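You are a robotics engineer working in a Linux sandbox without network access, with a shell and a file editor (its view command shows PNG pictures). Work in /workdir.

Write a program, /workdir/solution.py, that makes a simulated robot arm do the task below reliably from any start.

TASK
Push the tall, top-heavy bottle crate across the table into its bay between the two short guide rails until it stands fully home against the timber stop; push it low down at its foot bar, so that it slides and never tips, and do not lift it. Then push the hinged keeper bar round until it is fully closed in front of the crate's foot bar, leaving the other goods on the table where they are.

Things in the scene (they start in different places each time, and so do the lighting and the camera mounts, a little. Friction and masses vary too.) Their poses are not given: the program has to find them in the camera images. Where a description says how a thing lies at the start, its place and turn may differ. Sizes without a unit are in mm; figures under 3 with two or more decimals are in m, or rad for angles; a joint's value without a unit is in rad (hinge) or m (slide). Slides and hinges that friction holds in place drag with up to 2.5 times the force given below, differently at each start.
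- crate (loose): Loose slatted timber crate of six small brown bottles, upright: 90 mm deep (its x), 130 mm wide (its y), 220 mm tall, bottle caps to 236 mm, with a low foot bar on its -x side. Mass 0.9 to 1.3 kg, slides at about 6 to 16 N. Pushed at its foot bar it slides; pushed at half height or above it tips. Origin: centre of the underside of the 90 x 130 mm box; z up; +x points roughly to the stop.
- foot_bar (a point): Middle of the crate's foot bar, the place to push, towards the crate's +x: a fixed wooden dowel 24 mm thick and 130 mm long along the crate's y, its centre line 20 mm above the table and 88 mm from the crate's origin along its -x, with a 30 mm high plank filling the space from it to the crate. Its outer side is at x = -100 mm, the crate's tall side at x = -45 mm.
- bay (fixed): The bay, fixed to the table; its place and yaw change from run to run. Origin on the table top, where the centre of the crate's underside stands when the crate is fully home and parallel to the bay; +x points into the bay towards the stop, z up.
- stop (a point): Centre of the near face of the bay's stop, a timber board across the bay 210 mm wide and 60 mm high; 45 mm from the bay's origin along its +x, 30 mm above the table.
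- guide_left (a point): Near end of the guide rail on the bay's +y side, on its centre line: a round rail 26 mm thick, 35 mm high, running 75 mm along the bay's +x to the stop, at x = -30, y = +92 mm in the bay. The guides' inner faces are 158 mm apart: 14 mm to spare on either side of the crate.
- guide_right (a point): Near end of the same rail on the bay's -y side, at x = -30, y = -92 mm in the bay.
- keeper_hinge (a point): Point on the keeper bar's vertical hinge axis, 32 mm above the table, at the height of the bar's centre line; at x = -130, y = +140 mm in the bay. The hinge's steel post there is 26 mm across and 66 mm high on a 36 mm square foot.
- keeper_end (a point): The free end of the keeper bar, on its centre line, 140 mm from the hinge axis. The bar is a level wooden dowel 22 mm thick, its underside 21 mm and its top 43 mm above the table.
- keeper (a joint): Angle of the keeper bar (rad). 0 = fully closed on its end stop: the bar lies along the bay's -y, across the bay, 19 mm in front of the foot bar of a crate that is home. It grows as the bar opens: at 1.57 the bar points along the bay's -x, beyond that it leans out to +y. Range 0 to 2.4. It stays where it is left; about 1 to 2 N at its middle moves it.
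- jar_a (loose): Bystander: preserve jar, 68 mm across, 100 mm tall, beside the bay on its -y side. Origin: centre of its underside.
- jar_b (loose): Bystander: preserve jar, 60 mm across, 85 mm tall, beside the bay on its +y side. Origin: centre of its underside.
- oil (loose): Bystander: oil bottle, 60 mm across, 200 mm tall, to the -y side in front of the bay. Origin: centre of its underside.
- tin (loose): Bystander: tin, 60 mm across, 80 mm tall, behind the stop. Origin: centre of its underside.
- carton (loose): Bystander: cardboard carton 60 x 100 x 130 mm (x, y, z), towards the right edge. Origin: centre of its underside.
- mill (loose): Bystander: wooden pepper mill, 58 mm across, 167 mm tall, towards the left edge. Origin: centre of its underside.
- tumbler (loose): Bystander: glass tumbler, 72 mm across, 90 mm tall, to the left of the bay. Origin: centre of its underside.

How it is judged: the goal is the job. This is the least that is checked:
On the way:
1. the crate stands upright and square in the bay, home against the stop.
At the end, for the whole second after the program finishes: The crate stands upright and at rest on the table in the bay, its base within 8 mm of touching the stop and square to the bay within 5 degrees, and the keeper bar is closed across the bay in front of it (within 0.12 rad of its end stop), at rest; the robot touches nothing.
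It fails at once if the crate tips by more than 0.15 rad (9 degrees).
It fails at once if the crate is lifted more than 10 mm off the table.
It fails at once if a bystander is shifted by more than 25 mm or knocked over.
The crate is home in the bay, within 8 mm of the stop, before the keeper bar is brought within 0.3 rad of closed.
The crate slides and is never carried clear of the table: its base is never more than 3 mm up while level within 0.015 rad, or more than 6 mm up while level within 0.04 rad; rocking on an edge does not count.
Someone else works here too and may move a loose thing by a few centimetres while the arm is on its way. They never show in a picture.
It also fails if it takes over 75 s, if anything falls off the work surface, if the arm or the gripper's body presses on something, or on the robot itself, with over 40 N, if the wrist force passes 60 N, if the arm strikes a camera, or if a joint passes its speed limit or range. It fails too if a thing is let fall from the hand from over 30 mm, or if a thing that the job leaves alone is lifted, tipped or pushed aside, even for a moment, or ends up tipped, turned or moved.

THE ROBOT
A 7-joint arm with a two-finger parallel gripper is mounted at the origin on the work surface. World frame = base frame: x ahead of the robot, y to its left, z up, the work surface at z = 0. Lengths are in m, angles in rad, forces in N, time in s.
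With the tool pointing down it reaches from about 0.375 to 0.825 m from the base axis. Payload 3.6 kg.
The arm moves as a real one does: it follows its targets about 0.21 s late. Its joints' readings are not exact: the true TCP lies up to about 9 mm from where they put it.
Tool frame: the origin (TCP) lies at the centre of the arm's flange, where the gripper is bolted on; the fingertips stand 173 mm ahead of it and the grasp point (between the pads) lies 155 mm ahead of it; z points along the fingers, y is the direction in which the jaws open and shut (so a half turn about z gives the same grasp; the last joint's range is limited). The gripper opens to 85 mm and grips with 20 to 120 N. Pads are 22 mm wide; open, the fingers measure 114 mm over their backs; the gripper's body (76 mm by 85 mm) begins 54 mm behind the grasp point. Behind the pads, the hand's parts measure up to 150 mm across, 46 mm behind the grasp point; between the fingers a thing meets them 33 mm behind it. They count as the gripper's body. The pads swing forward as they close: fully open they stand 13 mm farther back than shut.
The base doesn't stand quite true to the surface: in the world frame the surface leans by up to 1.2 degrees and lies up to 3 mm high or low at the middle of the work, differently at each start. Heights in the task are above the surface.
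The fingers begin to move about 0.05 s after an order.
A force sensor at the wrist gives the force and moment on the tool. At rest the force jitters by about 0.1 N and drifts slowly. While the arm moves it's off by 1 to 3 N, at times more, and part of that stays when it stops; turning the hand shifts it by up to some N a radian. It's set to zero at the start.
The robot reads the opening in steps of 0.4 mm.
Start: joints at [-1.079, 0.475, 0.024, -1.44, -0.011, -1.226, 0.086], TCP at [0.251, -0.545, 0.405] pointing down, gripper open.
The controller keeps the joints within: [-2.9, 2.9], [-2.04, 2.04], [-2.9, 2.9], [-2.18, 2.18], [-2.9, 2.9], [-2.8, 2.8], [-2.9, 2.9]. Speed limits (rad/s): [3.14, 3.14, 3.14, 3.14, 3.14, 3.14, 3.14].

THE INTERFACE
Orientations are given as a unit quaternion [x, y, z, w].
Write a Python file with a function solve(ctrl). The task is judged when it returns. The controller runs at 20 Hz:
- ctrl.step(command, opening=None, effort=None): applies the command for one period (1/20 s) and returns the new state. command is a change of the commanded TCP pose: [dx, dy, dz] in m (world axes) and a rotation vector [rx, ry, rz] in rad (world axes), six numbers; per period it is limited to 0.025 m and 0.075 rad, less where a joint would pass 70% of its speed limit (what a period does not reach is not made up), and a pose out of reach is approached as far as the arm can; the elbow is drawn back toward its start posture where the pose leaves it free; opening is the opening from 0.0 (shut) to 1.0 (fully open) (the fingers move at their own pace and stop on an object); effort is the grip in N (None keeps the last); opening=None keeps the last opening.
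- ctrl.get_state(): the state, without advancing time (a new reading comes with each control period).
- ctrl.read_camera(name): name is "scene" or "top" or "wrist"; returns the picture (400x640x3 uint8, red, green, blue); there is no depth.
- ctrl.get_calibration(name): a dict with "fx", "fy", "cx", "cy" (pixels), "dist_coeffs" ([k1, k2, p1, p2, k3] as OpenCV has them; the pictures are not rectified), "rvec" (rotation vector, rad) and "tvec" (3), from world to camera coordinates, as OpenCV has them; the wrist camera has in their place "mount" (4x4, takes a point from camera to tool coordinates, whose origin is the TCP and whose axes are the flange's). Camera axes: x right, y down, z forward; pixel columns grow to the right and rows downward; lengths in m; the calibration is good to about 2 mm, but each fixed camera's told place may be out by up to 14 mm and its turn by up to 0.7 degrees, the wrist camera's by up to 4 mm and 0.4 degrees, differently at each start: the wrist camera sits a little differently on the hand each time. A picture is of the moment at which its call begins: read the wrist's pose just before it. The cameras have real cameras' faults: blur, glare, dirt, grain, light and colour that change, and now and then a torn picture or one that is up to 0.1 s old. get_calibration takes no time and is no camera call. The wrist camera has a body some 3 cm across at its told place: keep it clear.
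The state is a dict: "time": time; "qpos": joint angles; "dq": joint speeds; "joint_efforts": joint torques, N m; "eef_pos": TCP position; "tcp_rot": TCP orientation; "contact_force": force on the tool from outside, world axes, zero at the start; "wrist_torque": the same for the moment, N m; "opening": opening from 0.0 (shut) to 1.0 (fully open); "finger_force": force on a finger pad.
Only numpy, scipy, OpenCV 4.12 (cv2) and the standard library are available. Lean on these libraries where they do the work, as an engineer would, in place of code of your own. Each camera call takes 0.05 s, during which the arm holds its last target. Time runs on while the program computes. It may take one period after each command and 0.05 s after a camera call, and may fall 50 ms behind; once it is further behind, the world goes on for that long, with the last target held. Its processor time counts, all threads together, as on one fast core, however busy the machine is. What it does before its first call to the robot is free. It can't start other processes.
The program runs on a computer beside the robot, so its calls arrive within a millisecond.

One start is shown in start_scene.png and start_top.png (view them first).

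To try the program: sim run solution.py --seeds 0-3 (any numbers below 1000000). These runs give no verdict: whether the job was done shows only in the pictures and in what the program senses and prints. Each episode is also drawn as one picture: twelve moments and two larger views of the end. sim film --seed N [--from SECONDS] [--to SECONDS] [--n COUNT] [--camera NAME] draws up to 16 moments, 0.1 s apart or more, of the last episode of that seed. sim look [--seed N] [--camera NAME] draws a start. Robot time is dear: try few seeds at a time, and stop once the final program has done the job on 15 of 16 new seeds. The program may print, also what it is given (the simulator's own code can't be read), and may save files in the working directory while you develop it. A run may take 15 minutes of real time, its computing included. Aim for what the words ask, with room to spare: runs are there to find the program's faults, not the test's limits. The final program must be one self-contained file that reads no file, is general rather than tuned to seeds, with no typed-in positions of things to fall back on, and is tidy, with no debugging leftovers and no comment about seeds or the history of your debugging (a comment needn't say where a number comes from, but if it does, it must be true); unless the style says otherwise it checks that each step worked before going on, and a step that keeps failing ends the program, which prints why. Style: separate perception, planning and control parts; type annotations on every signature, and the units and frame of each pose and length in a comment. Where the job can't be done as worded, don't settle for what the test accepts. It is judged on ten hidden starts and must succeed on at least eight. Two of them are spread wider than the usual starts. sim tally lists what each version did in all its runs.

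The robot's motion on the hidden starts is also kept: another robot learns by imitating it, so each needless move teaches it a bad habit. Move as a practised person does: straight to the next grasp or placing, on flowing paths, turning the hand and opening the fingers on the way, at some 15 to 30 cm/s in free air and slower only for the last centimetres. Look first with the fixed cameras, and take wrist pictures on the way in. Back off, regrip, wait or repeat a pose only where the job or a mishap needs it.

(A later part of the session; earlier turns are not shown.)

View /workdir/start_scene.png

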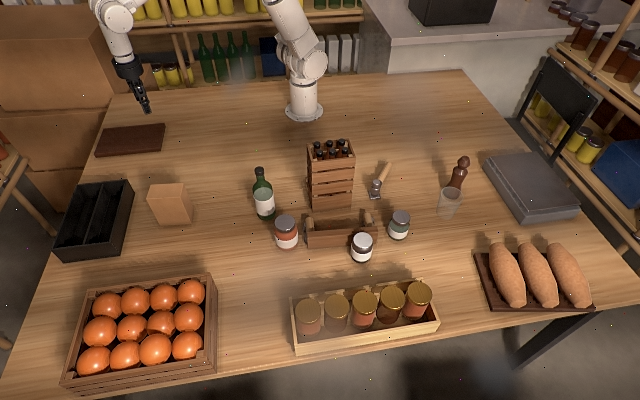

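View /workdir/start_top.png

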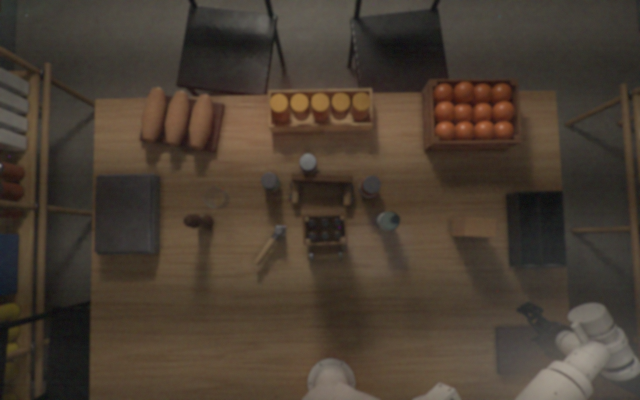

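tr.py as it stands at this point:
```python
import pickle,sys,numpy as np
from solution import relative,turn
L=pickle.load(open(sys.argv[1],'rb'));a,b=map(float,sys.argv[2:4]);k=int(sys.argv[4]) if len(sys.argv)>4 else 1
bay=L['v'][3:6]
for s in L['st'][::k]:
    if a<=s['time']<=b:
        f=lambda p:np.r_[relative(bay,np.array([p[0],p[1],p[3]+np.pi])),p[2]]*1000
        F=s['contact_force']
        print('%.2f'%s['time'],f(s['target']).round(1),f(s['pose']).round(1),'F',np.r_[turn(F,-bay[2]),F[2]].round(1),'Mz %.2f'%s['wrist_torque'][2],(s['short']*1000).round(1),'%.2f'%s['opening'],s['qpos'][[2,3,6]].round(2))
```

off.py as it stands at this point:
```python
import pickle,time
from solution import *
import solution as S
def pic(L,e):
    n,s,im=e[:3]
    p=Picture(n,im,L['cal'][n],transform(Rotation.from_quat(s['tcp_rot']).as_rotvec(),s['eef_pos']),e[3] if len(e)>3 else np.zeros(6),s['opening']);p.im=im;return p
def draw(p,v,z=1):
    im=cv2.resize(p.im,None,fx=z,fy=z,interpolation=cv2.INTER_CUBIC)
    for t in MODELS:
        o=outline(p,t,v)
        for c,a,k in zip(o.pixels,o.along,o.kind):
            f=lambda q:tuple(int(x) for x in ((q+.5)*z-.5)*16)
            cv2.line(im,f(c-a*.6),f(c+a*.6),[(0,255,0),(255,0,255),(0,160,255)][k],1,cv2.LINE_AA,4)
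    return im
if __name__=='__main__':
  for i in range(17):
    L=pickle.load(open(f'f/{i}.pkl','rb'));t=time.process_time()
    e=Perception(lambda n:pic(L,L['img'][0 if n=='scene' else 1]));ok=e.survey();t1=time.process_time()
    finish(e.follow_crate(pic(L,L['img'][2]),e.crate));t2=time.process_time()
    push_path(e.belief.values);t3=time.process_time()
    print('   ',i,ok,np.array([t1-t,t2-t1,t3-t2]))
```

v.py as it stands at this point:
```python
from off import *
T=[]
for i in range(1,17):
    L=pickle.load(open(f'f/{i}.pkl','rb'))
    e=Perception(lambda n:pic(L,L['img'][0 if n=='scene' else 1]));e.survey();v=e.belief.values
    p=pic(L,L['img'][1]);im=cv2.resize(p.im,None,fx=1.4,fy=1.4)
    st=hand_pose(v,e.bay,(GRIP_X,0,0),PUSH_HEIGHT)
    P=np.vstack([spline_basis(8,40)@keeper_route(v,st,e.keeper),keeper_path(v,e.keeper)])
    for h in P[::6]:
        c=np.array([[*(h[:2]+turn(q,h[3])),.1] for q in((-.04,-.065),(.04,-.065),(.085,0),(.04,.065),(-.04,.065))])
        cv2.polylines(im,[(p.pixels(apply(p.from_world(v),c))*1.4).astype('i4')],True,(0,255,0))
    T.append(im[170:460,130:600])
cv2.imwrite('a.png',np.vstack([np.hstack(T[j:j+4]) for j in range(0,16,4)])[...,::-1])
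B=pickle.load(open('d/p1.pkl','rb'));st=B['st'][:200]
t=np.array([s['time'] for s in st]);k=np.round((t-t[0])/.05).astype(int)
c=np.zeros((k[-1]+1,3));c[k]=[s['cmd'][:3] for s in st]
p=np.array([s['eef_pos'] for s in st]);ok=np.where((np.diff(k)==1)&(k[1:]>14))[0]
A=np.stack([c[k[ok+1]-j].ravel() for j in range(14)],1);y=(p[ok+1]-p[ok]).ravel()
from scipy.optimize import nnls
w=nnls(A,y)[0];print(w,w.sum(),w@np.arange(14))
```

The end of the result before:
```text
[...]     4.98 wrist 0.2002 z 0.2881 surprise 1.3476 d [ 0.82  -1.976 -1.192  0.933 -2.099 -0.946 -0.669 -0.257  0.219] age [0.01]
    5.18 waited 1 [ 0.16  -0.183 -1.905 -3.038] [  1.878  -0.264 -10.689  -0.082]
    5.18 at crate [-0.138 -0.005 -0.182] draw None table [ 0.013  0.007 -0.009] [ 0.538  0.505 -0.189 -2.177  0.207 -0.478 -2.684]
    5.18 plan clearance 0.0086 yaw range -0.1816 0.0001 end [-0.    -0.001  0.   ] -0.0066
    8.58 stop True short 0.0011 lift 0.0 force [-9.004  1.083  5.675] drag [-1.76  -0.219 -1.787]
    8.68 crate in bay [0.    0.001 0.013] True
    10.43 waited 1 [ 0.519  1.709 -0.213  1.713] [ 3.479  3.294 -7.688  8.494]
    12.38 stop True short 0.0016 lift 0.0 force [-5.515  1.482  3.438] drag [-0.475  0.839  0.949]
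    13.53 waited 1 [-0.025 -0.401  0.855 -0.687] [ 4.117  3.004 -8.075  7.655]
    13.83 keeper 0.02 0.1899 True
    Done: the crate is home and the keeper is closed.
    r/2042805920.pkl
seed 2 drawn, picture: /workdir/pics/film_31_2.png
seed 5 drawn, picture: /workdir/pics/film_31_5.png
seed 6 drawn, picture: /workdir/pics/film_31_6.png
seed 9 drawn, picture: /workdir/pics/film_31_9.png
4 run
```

```bash
cd /workdir; python3 tr.py r/2041260792.pkl 4.1 6.2 2| cut -c1-140; grep -A22 "^seed 6: ran" o.txt | grep scene;  python3 tr.py r/2036378597.pkl 3.0 7 2| cut -c1-140; sim film --seed 5 --from 8.5 --to 13 --n 16 --camera top
```

View /workdir/pics/film_31_5.png

View /workdir/pics/film_31_6.png

```text
4.16 [-202.2    1.6  167.6  194.1] [-203.3    0.4  164.2  191.6] F [-3.3 -1.2 -0.4] Mz -0.05 [ 0.3  1.7 -5.9 -4. ] 1.00 [-0.07 -1.94  2.76]
4.26 [-202.2    1.6  167.6  192.8] [-202.5    1.   165.8  190.1] F [-3.4 -1.1 -0.3] Mz -0.06 [ 0.3  1.8 -5.9 -3.8] 1.00 [-0.07 -1.94  2.76]
4.36 [-202.2    1.6  167.6  194.1] [-202.1    1.2  166.4  189.2] F [-7.8 -1.2 13.6] Mz -0.18 [ 0.2  1.8 -5.9 -3.6] 1.00 [-0.07 -1.94  2.76]
4.46 [-205.4   -0.3  167.6  194.1] [-202.1    1.3  166.9  189.2] F [-9.  -1.  15.8] Mz -0.22 [ 0.2  1.9 -5.9 -3.5] 1.00 [-0.07 -1.94  2.76]
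4.56 [-210.5   -3.4  167.6  194.2] [-202.1    1.2  168.3  189.2] F [-9.7 -0.6 16.5] Mz -0.27 [ 0.   1.9 -5.9 -3.7] 1.00 [-0.07 -1.94  2.76]
4.66 [-215.7   -6.5  167.6  194.4] [-202.8    1.   171.   189.1] F [-3.9  0.7 20.2] Mz -0.44 [-0.7  1.4 -5.9 -4.7] 1.00 [-0.07 -1.94  2.75]
4.76 [-220.7   -9.4  167.6  194.6] [-204.5    0.9  177.6  189.1] F [ 3.4 -2.6 12.8] Mz -0.33 [-2.   0.2 -5.9 -7.3] 1.00 [-0.07 -1.95  2.74]
4.86 [-222.3  -10.4  167.6  197.1] [-208.8   -0.6  186.1  189.2] F [ 2.9  1.4 13.9] Mz 0.04 [-2.7 -0.7 -5.9 -9.3] 1.00 [-0.07 -1.96  2.73]
4.96 [-222.3  -10.4  167.6  202.1] [-214.1   -3.2  184.   189.6] F [-0.8  0.2  4.3] Mz -0.03 [-2.7 -0.7 -5.9 -9.3] 1.00 [-0.07 -1.97  2.72]
5.06 [-222.3  -10.4  167.6  207.1] [-219.7   -6.1  178.   191.2] F [-3.7 -1.  -1.1] Mz -0.07 [-2.7 -0.7 -5.9 -9.3] 1.00 [-0.07 -1.98  2.72]
5.21 [-234.1   -8.3  167.7  207.1] [-223.8  -11.9  165.   197.4] F [-3.1 -1.2  0.2] Mz -0.06 [-2.7 -0.7 -5.9 -9.3] 1.00 [-0.08 -1.98  2.72]
5.36 [-253.1   -4.9  168.9  205.4] [-231.8  -11.8  162.1  200.3] F [-2.6 -1.2 -0.1] Mz -0.05 [-2.7 -0.7 -5.9 -9.3] 1.00 [-0.08 -2.    2.72]
5.46 [-259.8   -3.6  177.6  193.4] [-242.1  -10.6  161.5  200.1] F [-2.8 -1.7  0.3] Mz -0.06 [-2.7 -0.7 -5.9 -9.3] 1.00 [-0.08 -2.02  2.71]
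5.56 [-258.7   -3.1  184.4  182. ] [-253.2   -8.2  165.8  195.1] F [-3.9 -0.9 -1.1] Mz -0.05 [-2.7 -0.7 -5.9 -9.3] 1.00 [-0.09 -2.05  2.7 ]
5.66 [-255.1   -2.4  187.   174.6] [-258.    -7.1  171.   188.2] F [-4.1 -1.5 -0.1] Mz -0.05 [-2.7 -0.  -4.7 -8.3] 1.00 [-0.09 -2.07  2.69]
5.76 [-253.2   -2.   187.2  172.4] [-258.8   -6.4  175.1  179.5] F [-3.4 -1.7 -0.3] Mz -0.04 [-2.7  0.9 -3.3 -6. ] 1.00 [-0.08 -2.08  2.69]
5.86 [-247.3   -0.9  187.2  172.3] [-257.5   -4.5  179.9  173.6] F [-3.4 -1.2 -0.9] Mz -0.06 [-2.2  1.3 -3.  -4.7] 1.00 [-0.08 -2.08  2.69]
5.96 [-241.4    0.2  187.2  172.3] [-255.7   -2.4  184.   170.6] F [-4.  -1.  -0.8] Mz -0.05 [-1.2  1.3 -2.6 -4.4] 1.00 [-0.08 -2.08  2.69]
6.06 [-235.5    1.4  187.2  172.2] [-249.6   -0.9  185.8  170. ] F [-3.  -1.3 -0.4] Mz -0.05 [-0.9  1.3 -2.1 -4.4] 1.00 [-0.08 -2.06  2.69]
6.16 [-231.     3.2  174.   172.2] [-243.2    0.5  185.9  170. ] F [-3.1 -1.5 -0.7] Mz -0.06 [-0.8  1.2 -1.6 -4.2] 1.00 [-0.08 -2.05  2.7 ]
    0.53 scene 0.3724 [-0.001 -0.     0.   ]
    1.12 scene 0.3789 [-0.001 -0.     0.006]
    1.73 scene 0.378 [-0.001 -0.    -0.001]
    2.33 scene 0.3783 [-0.001 -0.    -0.001]
    2.92 scene 0.382 [-0.001 -0.     0.   ]
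    3.58 scene 0.3501 [-0.001  0.     0.026]
    3.92 scene 0.3072 [-0.     0.001 -0.01 ]
    6.67 scene 0.3655 [0.099 0.008 0.104]
3.02 [-238.3   12.2  491.3  342.4] [-234.6  -15.6  659.3  392.5] F [ 1.5 -3.8  1.6] Mz -0.07 [-1.8 -2.4 -1.2  1.1] 1.00 [ 0.1  -2.04  2.68]
3.12 [-238.7   14.3  421.1  316. ] [-236.3   -1.4  588.7  371.5] F [ 1.9 -2.9  1.3] Mz -0.09 [-1.8 -1.9 -0.6  0.1] 1.00 [ 0.06 -2.07  2.78]
3.23 [-238.7   14.7  346.6  289.9] [-237.4    7.2  517.4  347.4] F [ 2.9 -3.5  1.1] Mz -0.08 [-1.9 -1.6 -0.4 -1.7] 1.00 [-0.07 -2.08  2.84]
3.33 [-238.7   14.7  269.4  265.8] [-238.    12.2  445.8  321.9] F [ 2.1 -3.7  1.3] Mz -0.11 [-2.  -1.3 -1.5 -6.7] 1.00 [-0.21 -2.09  2.87]
3.48 [-238.6   14.7  196.3  244.9] [-238.8   15.8  336.5  286.1] F [ 1.2 -4.3 -0.7] Mz -0.11 [ -2.   -1.6  -2.9 -11.8] 1.00 [-0.37 -2.09  2.
3.62 [-237.4   14.6   66.5  210.4] [-238.8   16.5  250.4  262. ] F [ 1.2 -5.4  2. ] Mz -0.13 [ -2.   -2.1  -5.8 -20.4] 1.00 [-0.45 -2.1   2.
3.73 [-236.6   14.5   16.9  198.2] [-238.1   16.9  173.6  241. ] F [ 2.1 -5.4 -0.2] Mz -0.14 [ -2.1  -2.6  -7.  -22.9] 1.00 [-0.48 -2.1   2.
3.92 [-234.3   14.2  -41.7  184. ] [-236.9   15.7   50.4  207.8] F [ 1.6 -5.5 -1.4] Mz -0.15 [ -2.1  -3.   -8.3 -27. ] 1.00 [-0.51 -2.11  2.
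4.03 [-231.2   13.9  -68.6  177.3] [-236.5   15.6    8.6  197. ] F [ 1.1 -5.8  0.2] Mz -0.14 [ -1.9  -3.3  -9.6 -31.4] 1.00 [-0.52 -2.11  2.
4.12 [-225.2   13.5  -68.7  177.3] [-235.7   14.9  -30.7  186.5] F [ 0.4 -6.1 -1. ] Mz -0.16 [ -1.4  -3.4  -9.6 -31.8] 1.00 [-0.52 -2.1   2.
4.22 [-219.3   13.1  -68.7  177.2] [-231.5   13.8  -54.9  180.5] F [ 1.3 -5.9  0.2] Mz -0.18 [ -1.2  -3.4  -9.7 -32.7] 1.00 [-0.52 -2.09  2.
4.33 [-213.3   12.7  -68.7  177.2] [-225.4   11.9  -68.3  177.5] F [ 0.9 -5.7  0.4] Mz -0.17 [ -1.4  -2.9  -9.7 -32.7] 1.00 [-0.52 -2.08  2.
4.42 [-207.3   12.   -66.8  177.1] [-219.5   10.5  -75.5  175.9] F [ 0.5 -5.5  0. ] Mz -0.17 [ -1.5  -2.2  -9.3 -30.5] 1.00 [-0.52 -2.07  2.
4.53 [-201.4   11.2  -63.8  177. ] [-213.7    9.5  -79.1  175. ] F [-2.2 -6.6  2.3] Mz -0.45 [ -1.4  -1.4  -8.7 -27.7] 1.00 [-0.53 -2.05  2.
4.62 [-195.5   10.4  -60.4  177. ] [-208.6    8.9  -78.5  174.7] F [-2.5 -5.8  1.6] Mz -0.16 [ -1.1  -0.8  -8.2 -25.1] 1.00 [-0.53 -2.04  2.
4.72 [-189.6    9.6  -56.6  176.9] [-202.2    8.2  -74.6  175. ] F [-1.3 -5.7 -2. ] Mz -0.17 [ -1.1  -0.1  -7.8 -22.9] 1.00 [-0.53 -2.02  2.
4.83 [-183.7    8.8  -52.6  176.8] [-196.1    7.6  -70.   175.5] F [-0.9 -5.8 -1.9] Mz -0.19 [ -1.1   0.5  -7.5 -21. ] 1.00 [-0.53 -2.01  2.
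4.92 [-177.8    7.9  -48.3  176.8] [-190.     7.5  -63.4  175.8] F [-0.7 -6.2 -1.9] Mz -0.21 [ -1.1   0.9  -7.3 -19.8] 1.00 [-0.52 -1.99  2.
5.03 [-172.     7.1  -43.8  176.7] [-184.1    7.6  -56.6  176. ] F [-1.2 -5.7 -1.5] Mz -0.19 [ -1.2   1.1  -7.1 -19.3] 1.00 [-0.52 -1.98  2.
5.12 [-166.1    6.3  -39.2  176.6] [-178.3    7.4  -50.2  176.1] F [-0.4 -6.5 -2.8] Mz -0.20 [ -1.2   1.2  -7.  -19.2] 1.00 [-0.52 -1.96  2.
5.22 [-160.2    5.4  -34.3  176.5] [-172.4    7.   -44.4  176.2] F [-1.7 -6.2 -2.2] Mz -0.18 [ -1.2   1.2  -6.9 -19.3] 1.00 [-0.52 -1.95  2.
5.33 [-154.4    4.6  -29.3  176.5] [-166.6    6.4  -39.1  176.3] F [-1.1 -5.9 -2.4] Mz -0.16 [ -1.3   1.2  -6.9 -19.4] 1.00 [-0.51 -1.93  2.
5.42 [-148.5    3.8  -24.   176.4] [-160.7    5.7  -34.   176.3] F [-0.9 -5.9 -1.9] Mz -0.16 [ -1.3   1.1  -6.8 -19.6] 1.00 [-0.51 -1.92  2.
5.53 [-142.7    3.   -18.8  176.3] [-154.9    4.8  -29.   176.3] F [-0.9 -5.6 -1.2] Mz -0.15 [ -1.3   1.1  -6.8 -19.8] 1.00 [-0.51 -1.91  2.
5.62 [-136.8    2.3  -13.9  176.3] [-149.1    4.   -23.9  176.3] F [-0.8 -5.8 -1.5] Mz -0.16 [ -1.3   1.   -6.8 -19.9] 1.00 [-0.51 -1.89  2.
5.72 [-130.9    1.7   -9.4  176.2] [-143.2    3.2  -19.1  176.3] F [-1.1 -5.3 -1.6] Mz -0.15 [ -1.3   1.   -6.8 -19.9] 1.00 [-0.5  -1.88  2.
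5.83 [-125.     1.1   -5.5  176.1] [-137.3    2.5  -14.4  176.2] F [-1.6 -5.9 -2. ] Mz -0.16 [ -1.3   1.   -6.8 -19.9] 1.00 [-0.5  -1.86  2.
5.92 [-119.2    0.8   -2.5  176.1] [-131.4    1.8  -10.2  176.2] F [-1.1 -5.5 -1.8] Mz -0.17 [ -1.4   1.   -6.8 -19.9] 1.00 [-0.5  -1.85  2.
6.03 [-116.3    0.6   -1.4  176. ] [-125.6    1.3   -6.5  176.1] F [-1.  -6.2 -2.2] Mz -0.15 [ -1.3   1.   -6.8 -19.8] 1.00 [-0.5  -1.83  2.
6.12 [-114.9    0.6   -0.9  176. ] [-121.     0.9   -4.   176.1] F [-0.8 -5.9 -1.7] Mz -0.16 [ -1.3   1.   -6.8 -19.7] 1.00 [-0.5  -1.82  2.
6.22 [-113.5    0.5   -0.5  176. ] [-118.1    0.7   -2.5  176. ] F [-1.  -5.8 -1.6] Mz -0.16 [ -1.3   1.   -6.8 -19.7] 1.00 [-0.49 -1.81  2.
6.33 [-112.1    0.5   -0.2  176. ] [-116.     0.6   -1.5  176. ] F [-0.8 -5.5 -2.2] Mz -0.15 [ -1.3   1.   -6.8 -19.7] 1.00 [-0.49 -1.81  2.
6.42 [-110.7    0.4    0.1  176. ] [-114.3    0.6   -0.8  176. ] F [-1.4 -5.2 -1.3] Mz -0.18 [ -1.3   1.   -6.8 -19.7] 1.00 [-0.49 -1.8   2.
6.53 [-109.3    0.4    0.1  176. ] [-113.7    0.6   -0.5  175.9] F [-7.5 -5.2  3.5] Mz -0.27 [ -1.3   1.   -6.8 -19.7] 1.00 [-0.49 -1.8   2.
6.62 [-115.1    0.6   -0.4  176.8] [-113.1    0.5   -0.2  175.8] F [-11.7  -5.4   8.4] Mz -0.33 [ -1.3   1.   -6.8 -19.7] 1.00 [-0.49 -1.8  
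6.78 [-121.3    1.1    1.6  177.6] [-113.1    0.6   -0.   175.8] F [-8.4 -6.1  8.3] Mz -0.37 [ -1.3   1.   -6.8 -19.7] 1.00 [-0.49 -1.8   2.
6.88 [-128.9    3.2   10.7  180.6] [-114.7    0.7    3.4  175.3] F [ 1.6 -5.7 -0.1] Mz -0.14 [ -1.3   1.   -6.8 -19.7] 1.00 [-0.49 -1.8   2.
6.97 [-138.2    8.6   34.4  187.8] [-120.7    0.7    5.2  177. ] F [ 1.3 -6.   0.3] Mz -0.15 [ -1.3   1.   -6.8 -19.7] 1.00 [-0.5  -1.82  2.
picture: /workdir/pics/part_0_5.png
```

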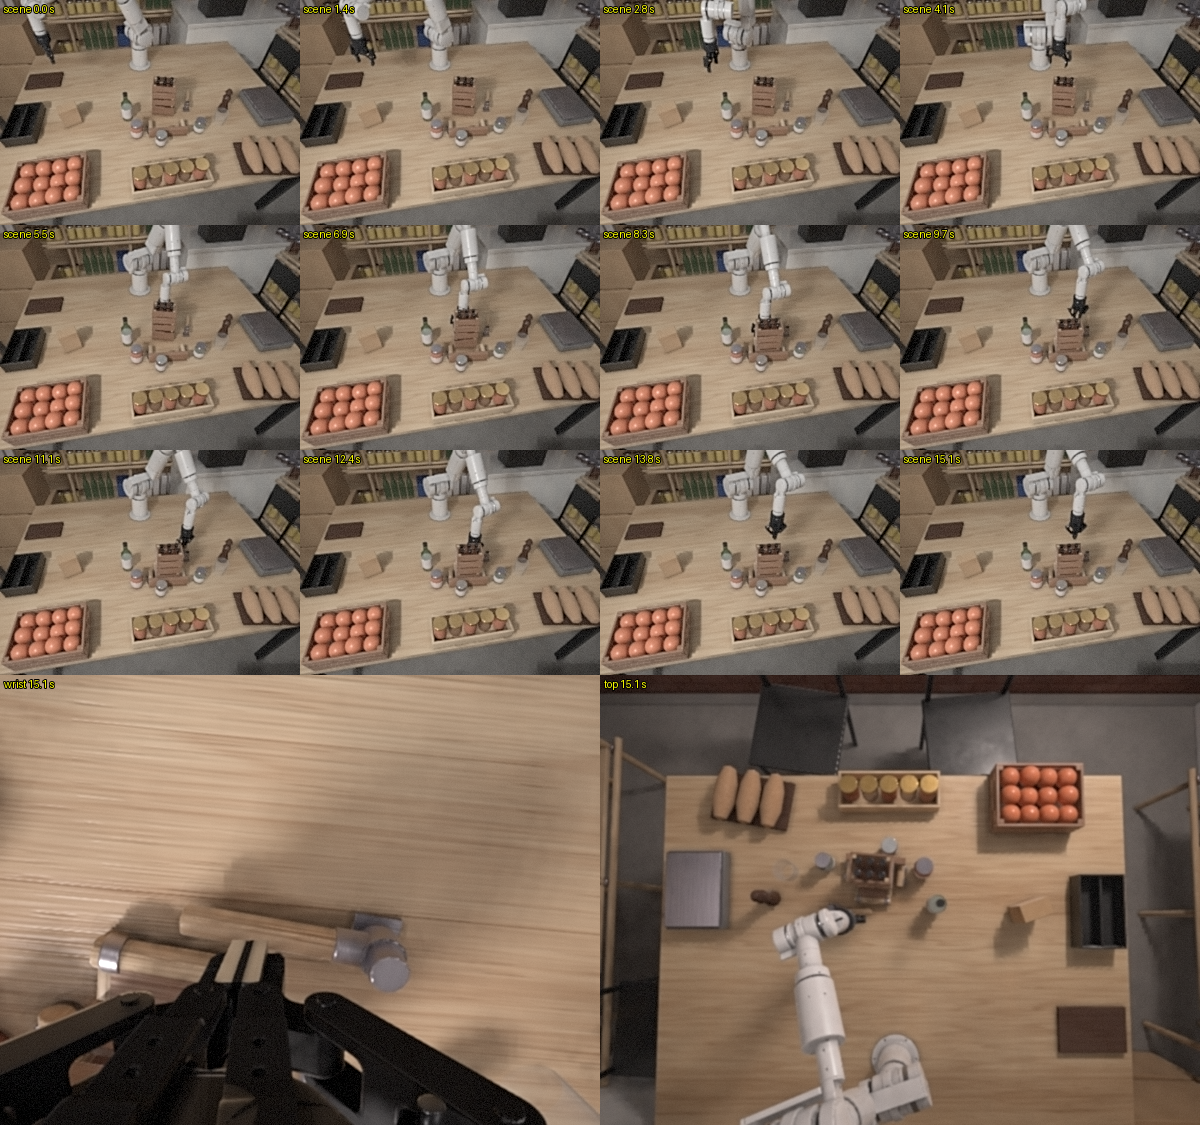

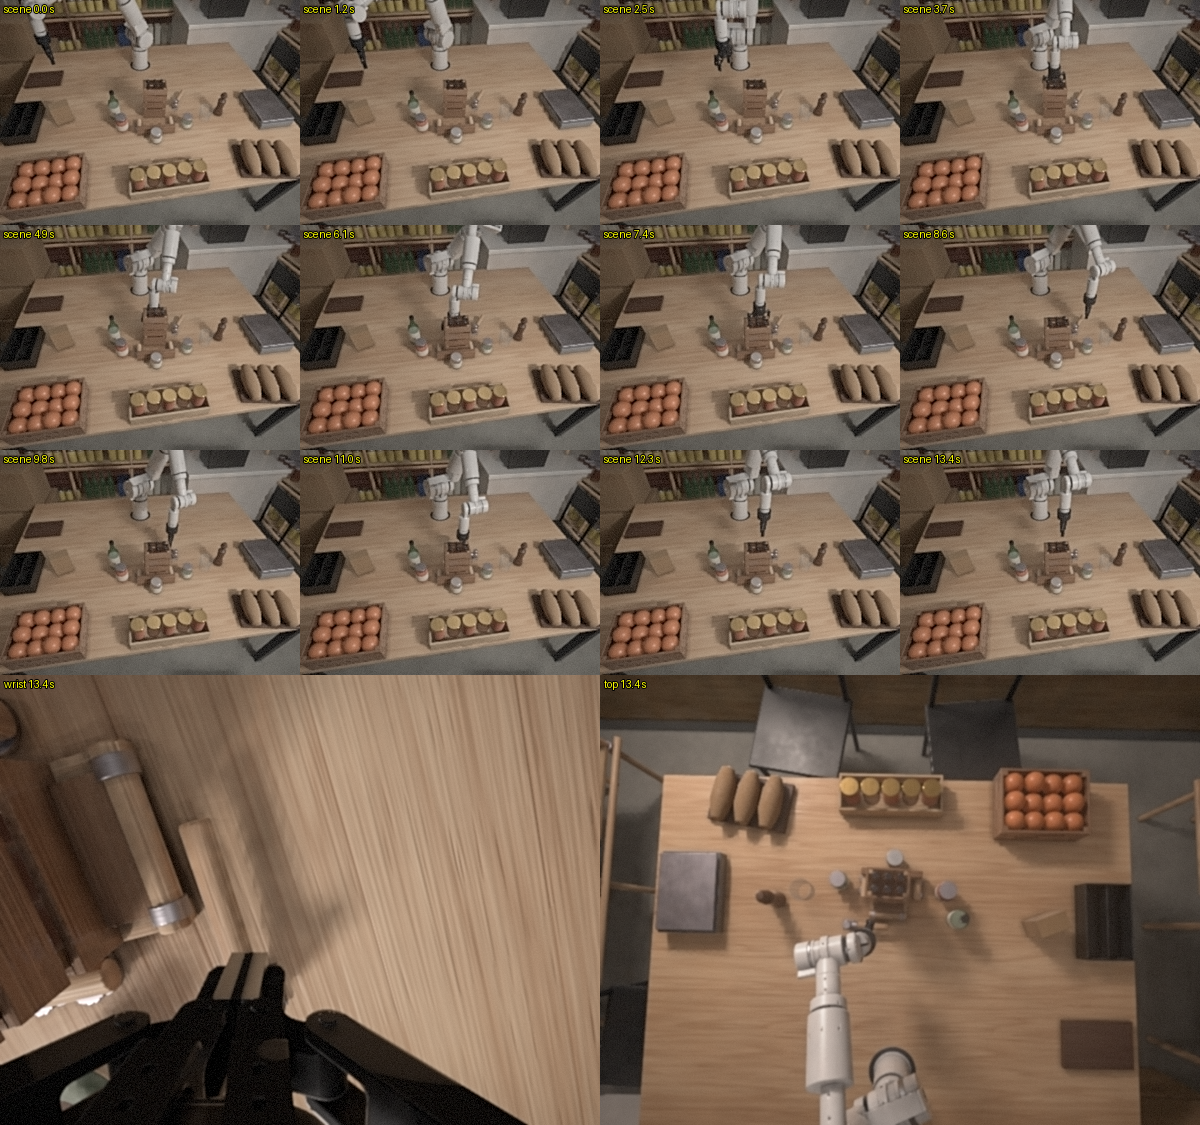

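```bash
cd /workdir; export OPENBLAS_NUM_THREADS=1; cat > v.py <<'E'
from off import *
import glob
S.LOG=lambda *a:None
T=[]
for f in sorted(glob.glob('r/*.pkl')):
    L=pickle.load(open(f,'rb'));I=[e[2] for e in L['img'] if e[0]=='scene']
    g=lambda i:(lambda x:x-cv2.GaussianBlur(x,(0,0),12))(cv2.GaussianBlur(np.log(i.astype('f4')+20),(0,0),1.5))
    T.append(np.clip(128+300*(g(I[-1])-g(I[0])),0,255).astype('u1')[110:300,120:520])
cv2.imwrite('a.png',np.vstack([np.hstack(T[j:j+4]) for j in range(0,12,4)]))
for i in range(0,17,2):
    L=pickle.load(open(f'f/{i}.pkl','rb'))
    e=Perception(lambda n:pic(L,L['img'][0 if n=='scene' else 1]));e.survey();v=e.belief.values;o=[]
    for k in(0,1):
        p=pic(L,L['img'][k])
        for t,j in(('crate',0),('bay',3)):
            m=0
            for d in((.1,0),(-.1,0),(0,.1),(0,-.1),(.1,.2),(.1,-.2)):
                w=v.copy();w[j:j+2]+=d;m=max(m,search(p,t,w,(.07,.07),.004,np.linspace(-.35,.35,7))[1])
            o+=[search(p,t,v,(0,0),1,[0])[1],m]
    print(np.array(o))
E
python3 v.py; sim tally
```

View /workdir/a.png

```text
[0.391 0.202 0.401 0.304 0.361 0.13  0.347 0.264]
[0.424 0.239 0.408 0.28  0.4   0.154 0.373 0.281]
[0.368 0.212 0.404 0.25  0.401 0.138 0.367 0.262]
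[0.367 0.19  0.386 0.286 0.396 0.15  0.352 0.257]
[0.433 0.228 0.388 0.301 0.438 0.165 0.378 0.261]
[0.414 0.188 0.426 0.271 0.432 0.153 0.36  0.267]
[0.368 0.18  0.37  0.271 0.413 0.16  0.389 0.264]
[0.366 0.201 0.405 0.295 0.33  0.141 0.373 0.284]
[0.35  0.148 0.345 0.234 0.389 0.151 0.371 0.264]
version 1, probe.py: 1 runs, on seeds 0; peak wrist force 0 N, highest fall 0 mm, largest shift of a thing to be left alone 0 mm
version 2, probe.py: 1 runs, on seeds 0; peak wrist force 2 N, highest fall 0 mm, largest shift of a thing to be left alone 0 mm
version 3, probe.py: 1 runs, on seeds 0; peak wrist force 2 N, highest fall 0 mm, largest shift of a thing to be left alone 0 mm
version 4, fixed.py: 16 runs, on seeds 1-16; peak wrist force 1 N, highest fall 0 mm, largest shift of a thing to be left alone 0 mm
version 5, solution.py: 1 runs, on seeds 0; peak wrist force 14 N, highest fall 0 mm, largest shift of a thing to be left alone 0 mm
version 6, solution.py: 4 runs, on seeds 3,9,12,15; peak wrist force 34 N, highest fall 0 mm, largest shift of a thing to be left alone 0 mm
version 7, solution.py: 2 runs, on seeds 9,12; peak wrist force 44 N, highest fall 0 mm, largest shift of a thing to be left alone 0 mm
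version 8, t.py: 1 runs, on seeds 6; peak wrist force 46 N, highest fall 0 mm, largest shift of a thing to be left alone 0 mm
version 9, solution.py as it stands: 4 runs, on seeds 2,5-6,9; peak wrist force 22 N, highest fall 0 mm, largest shift of a thing to be left alone 0 mm
```

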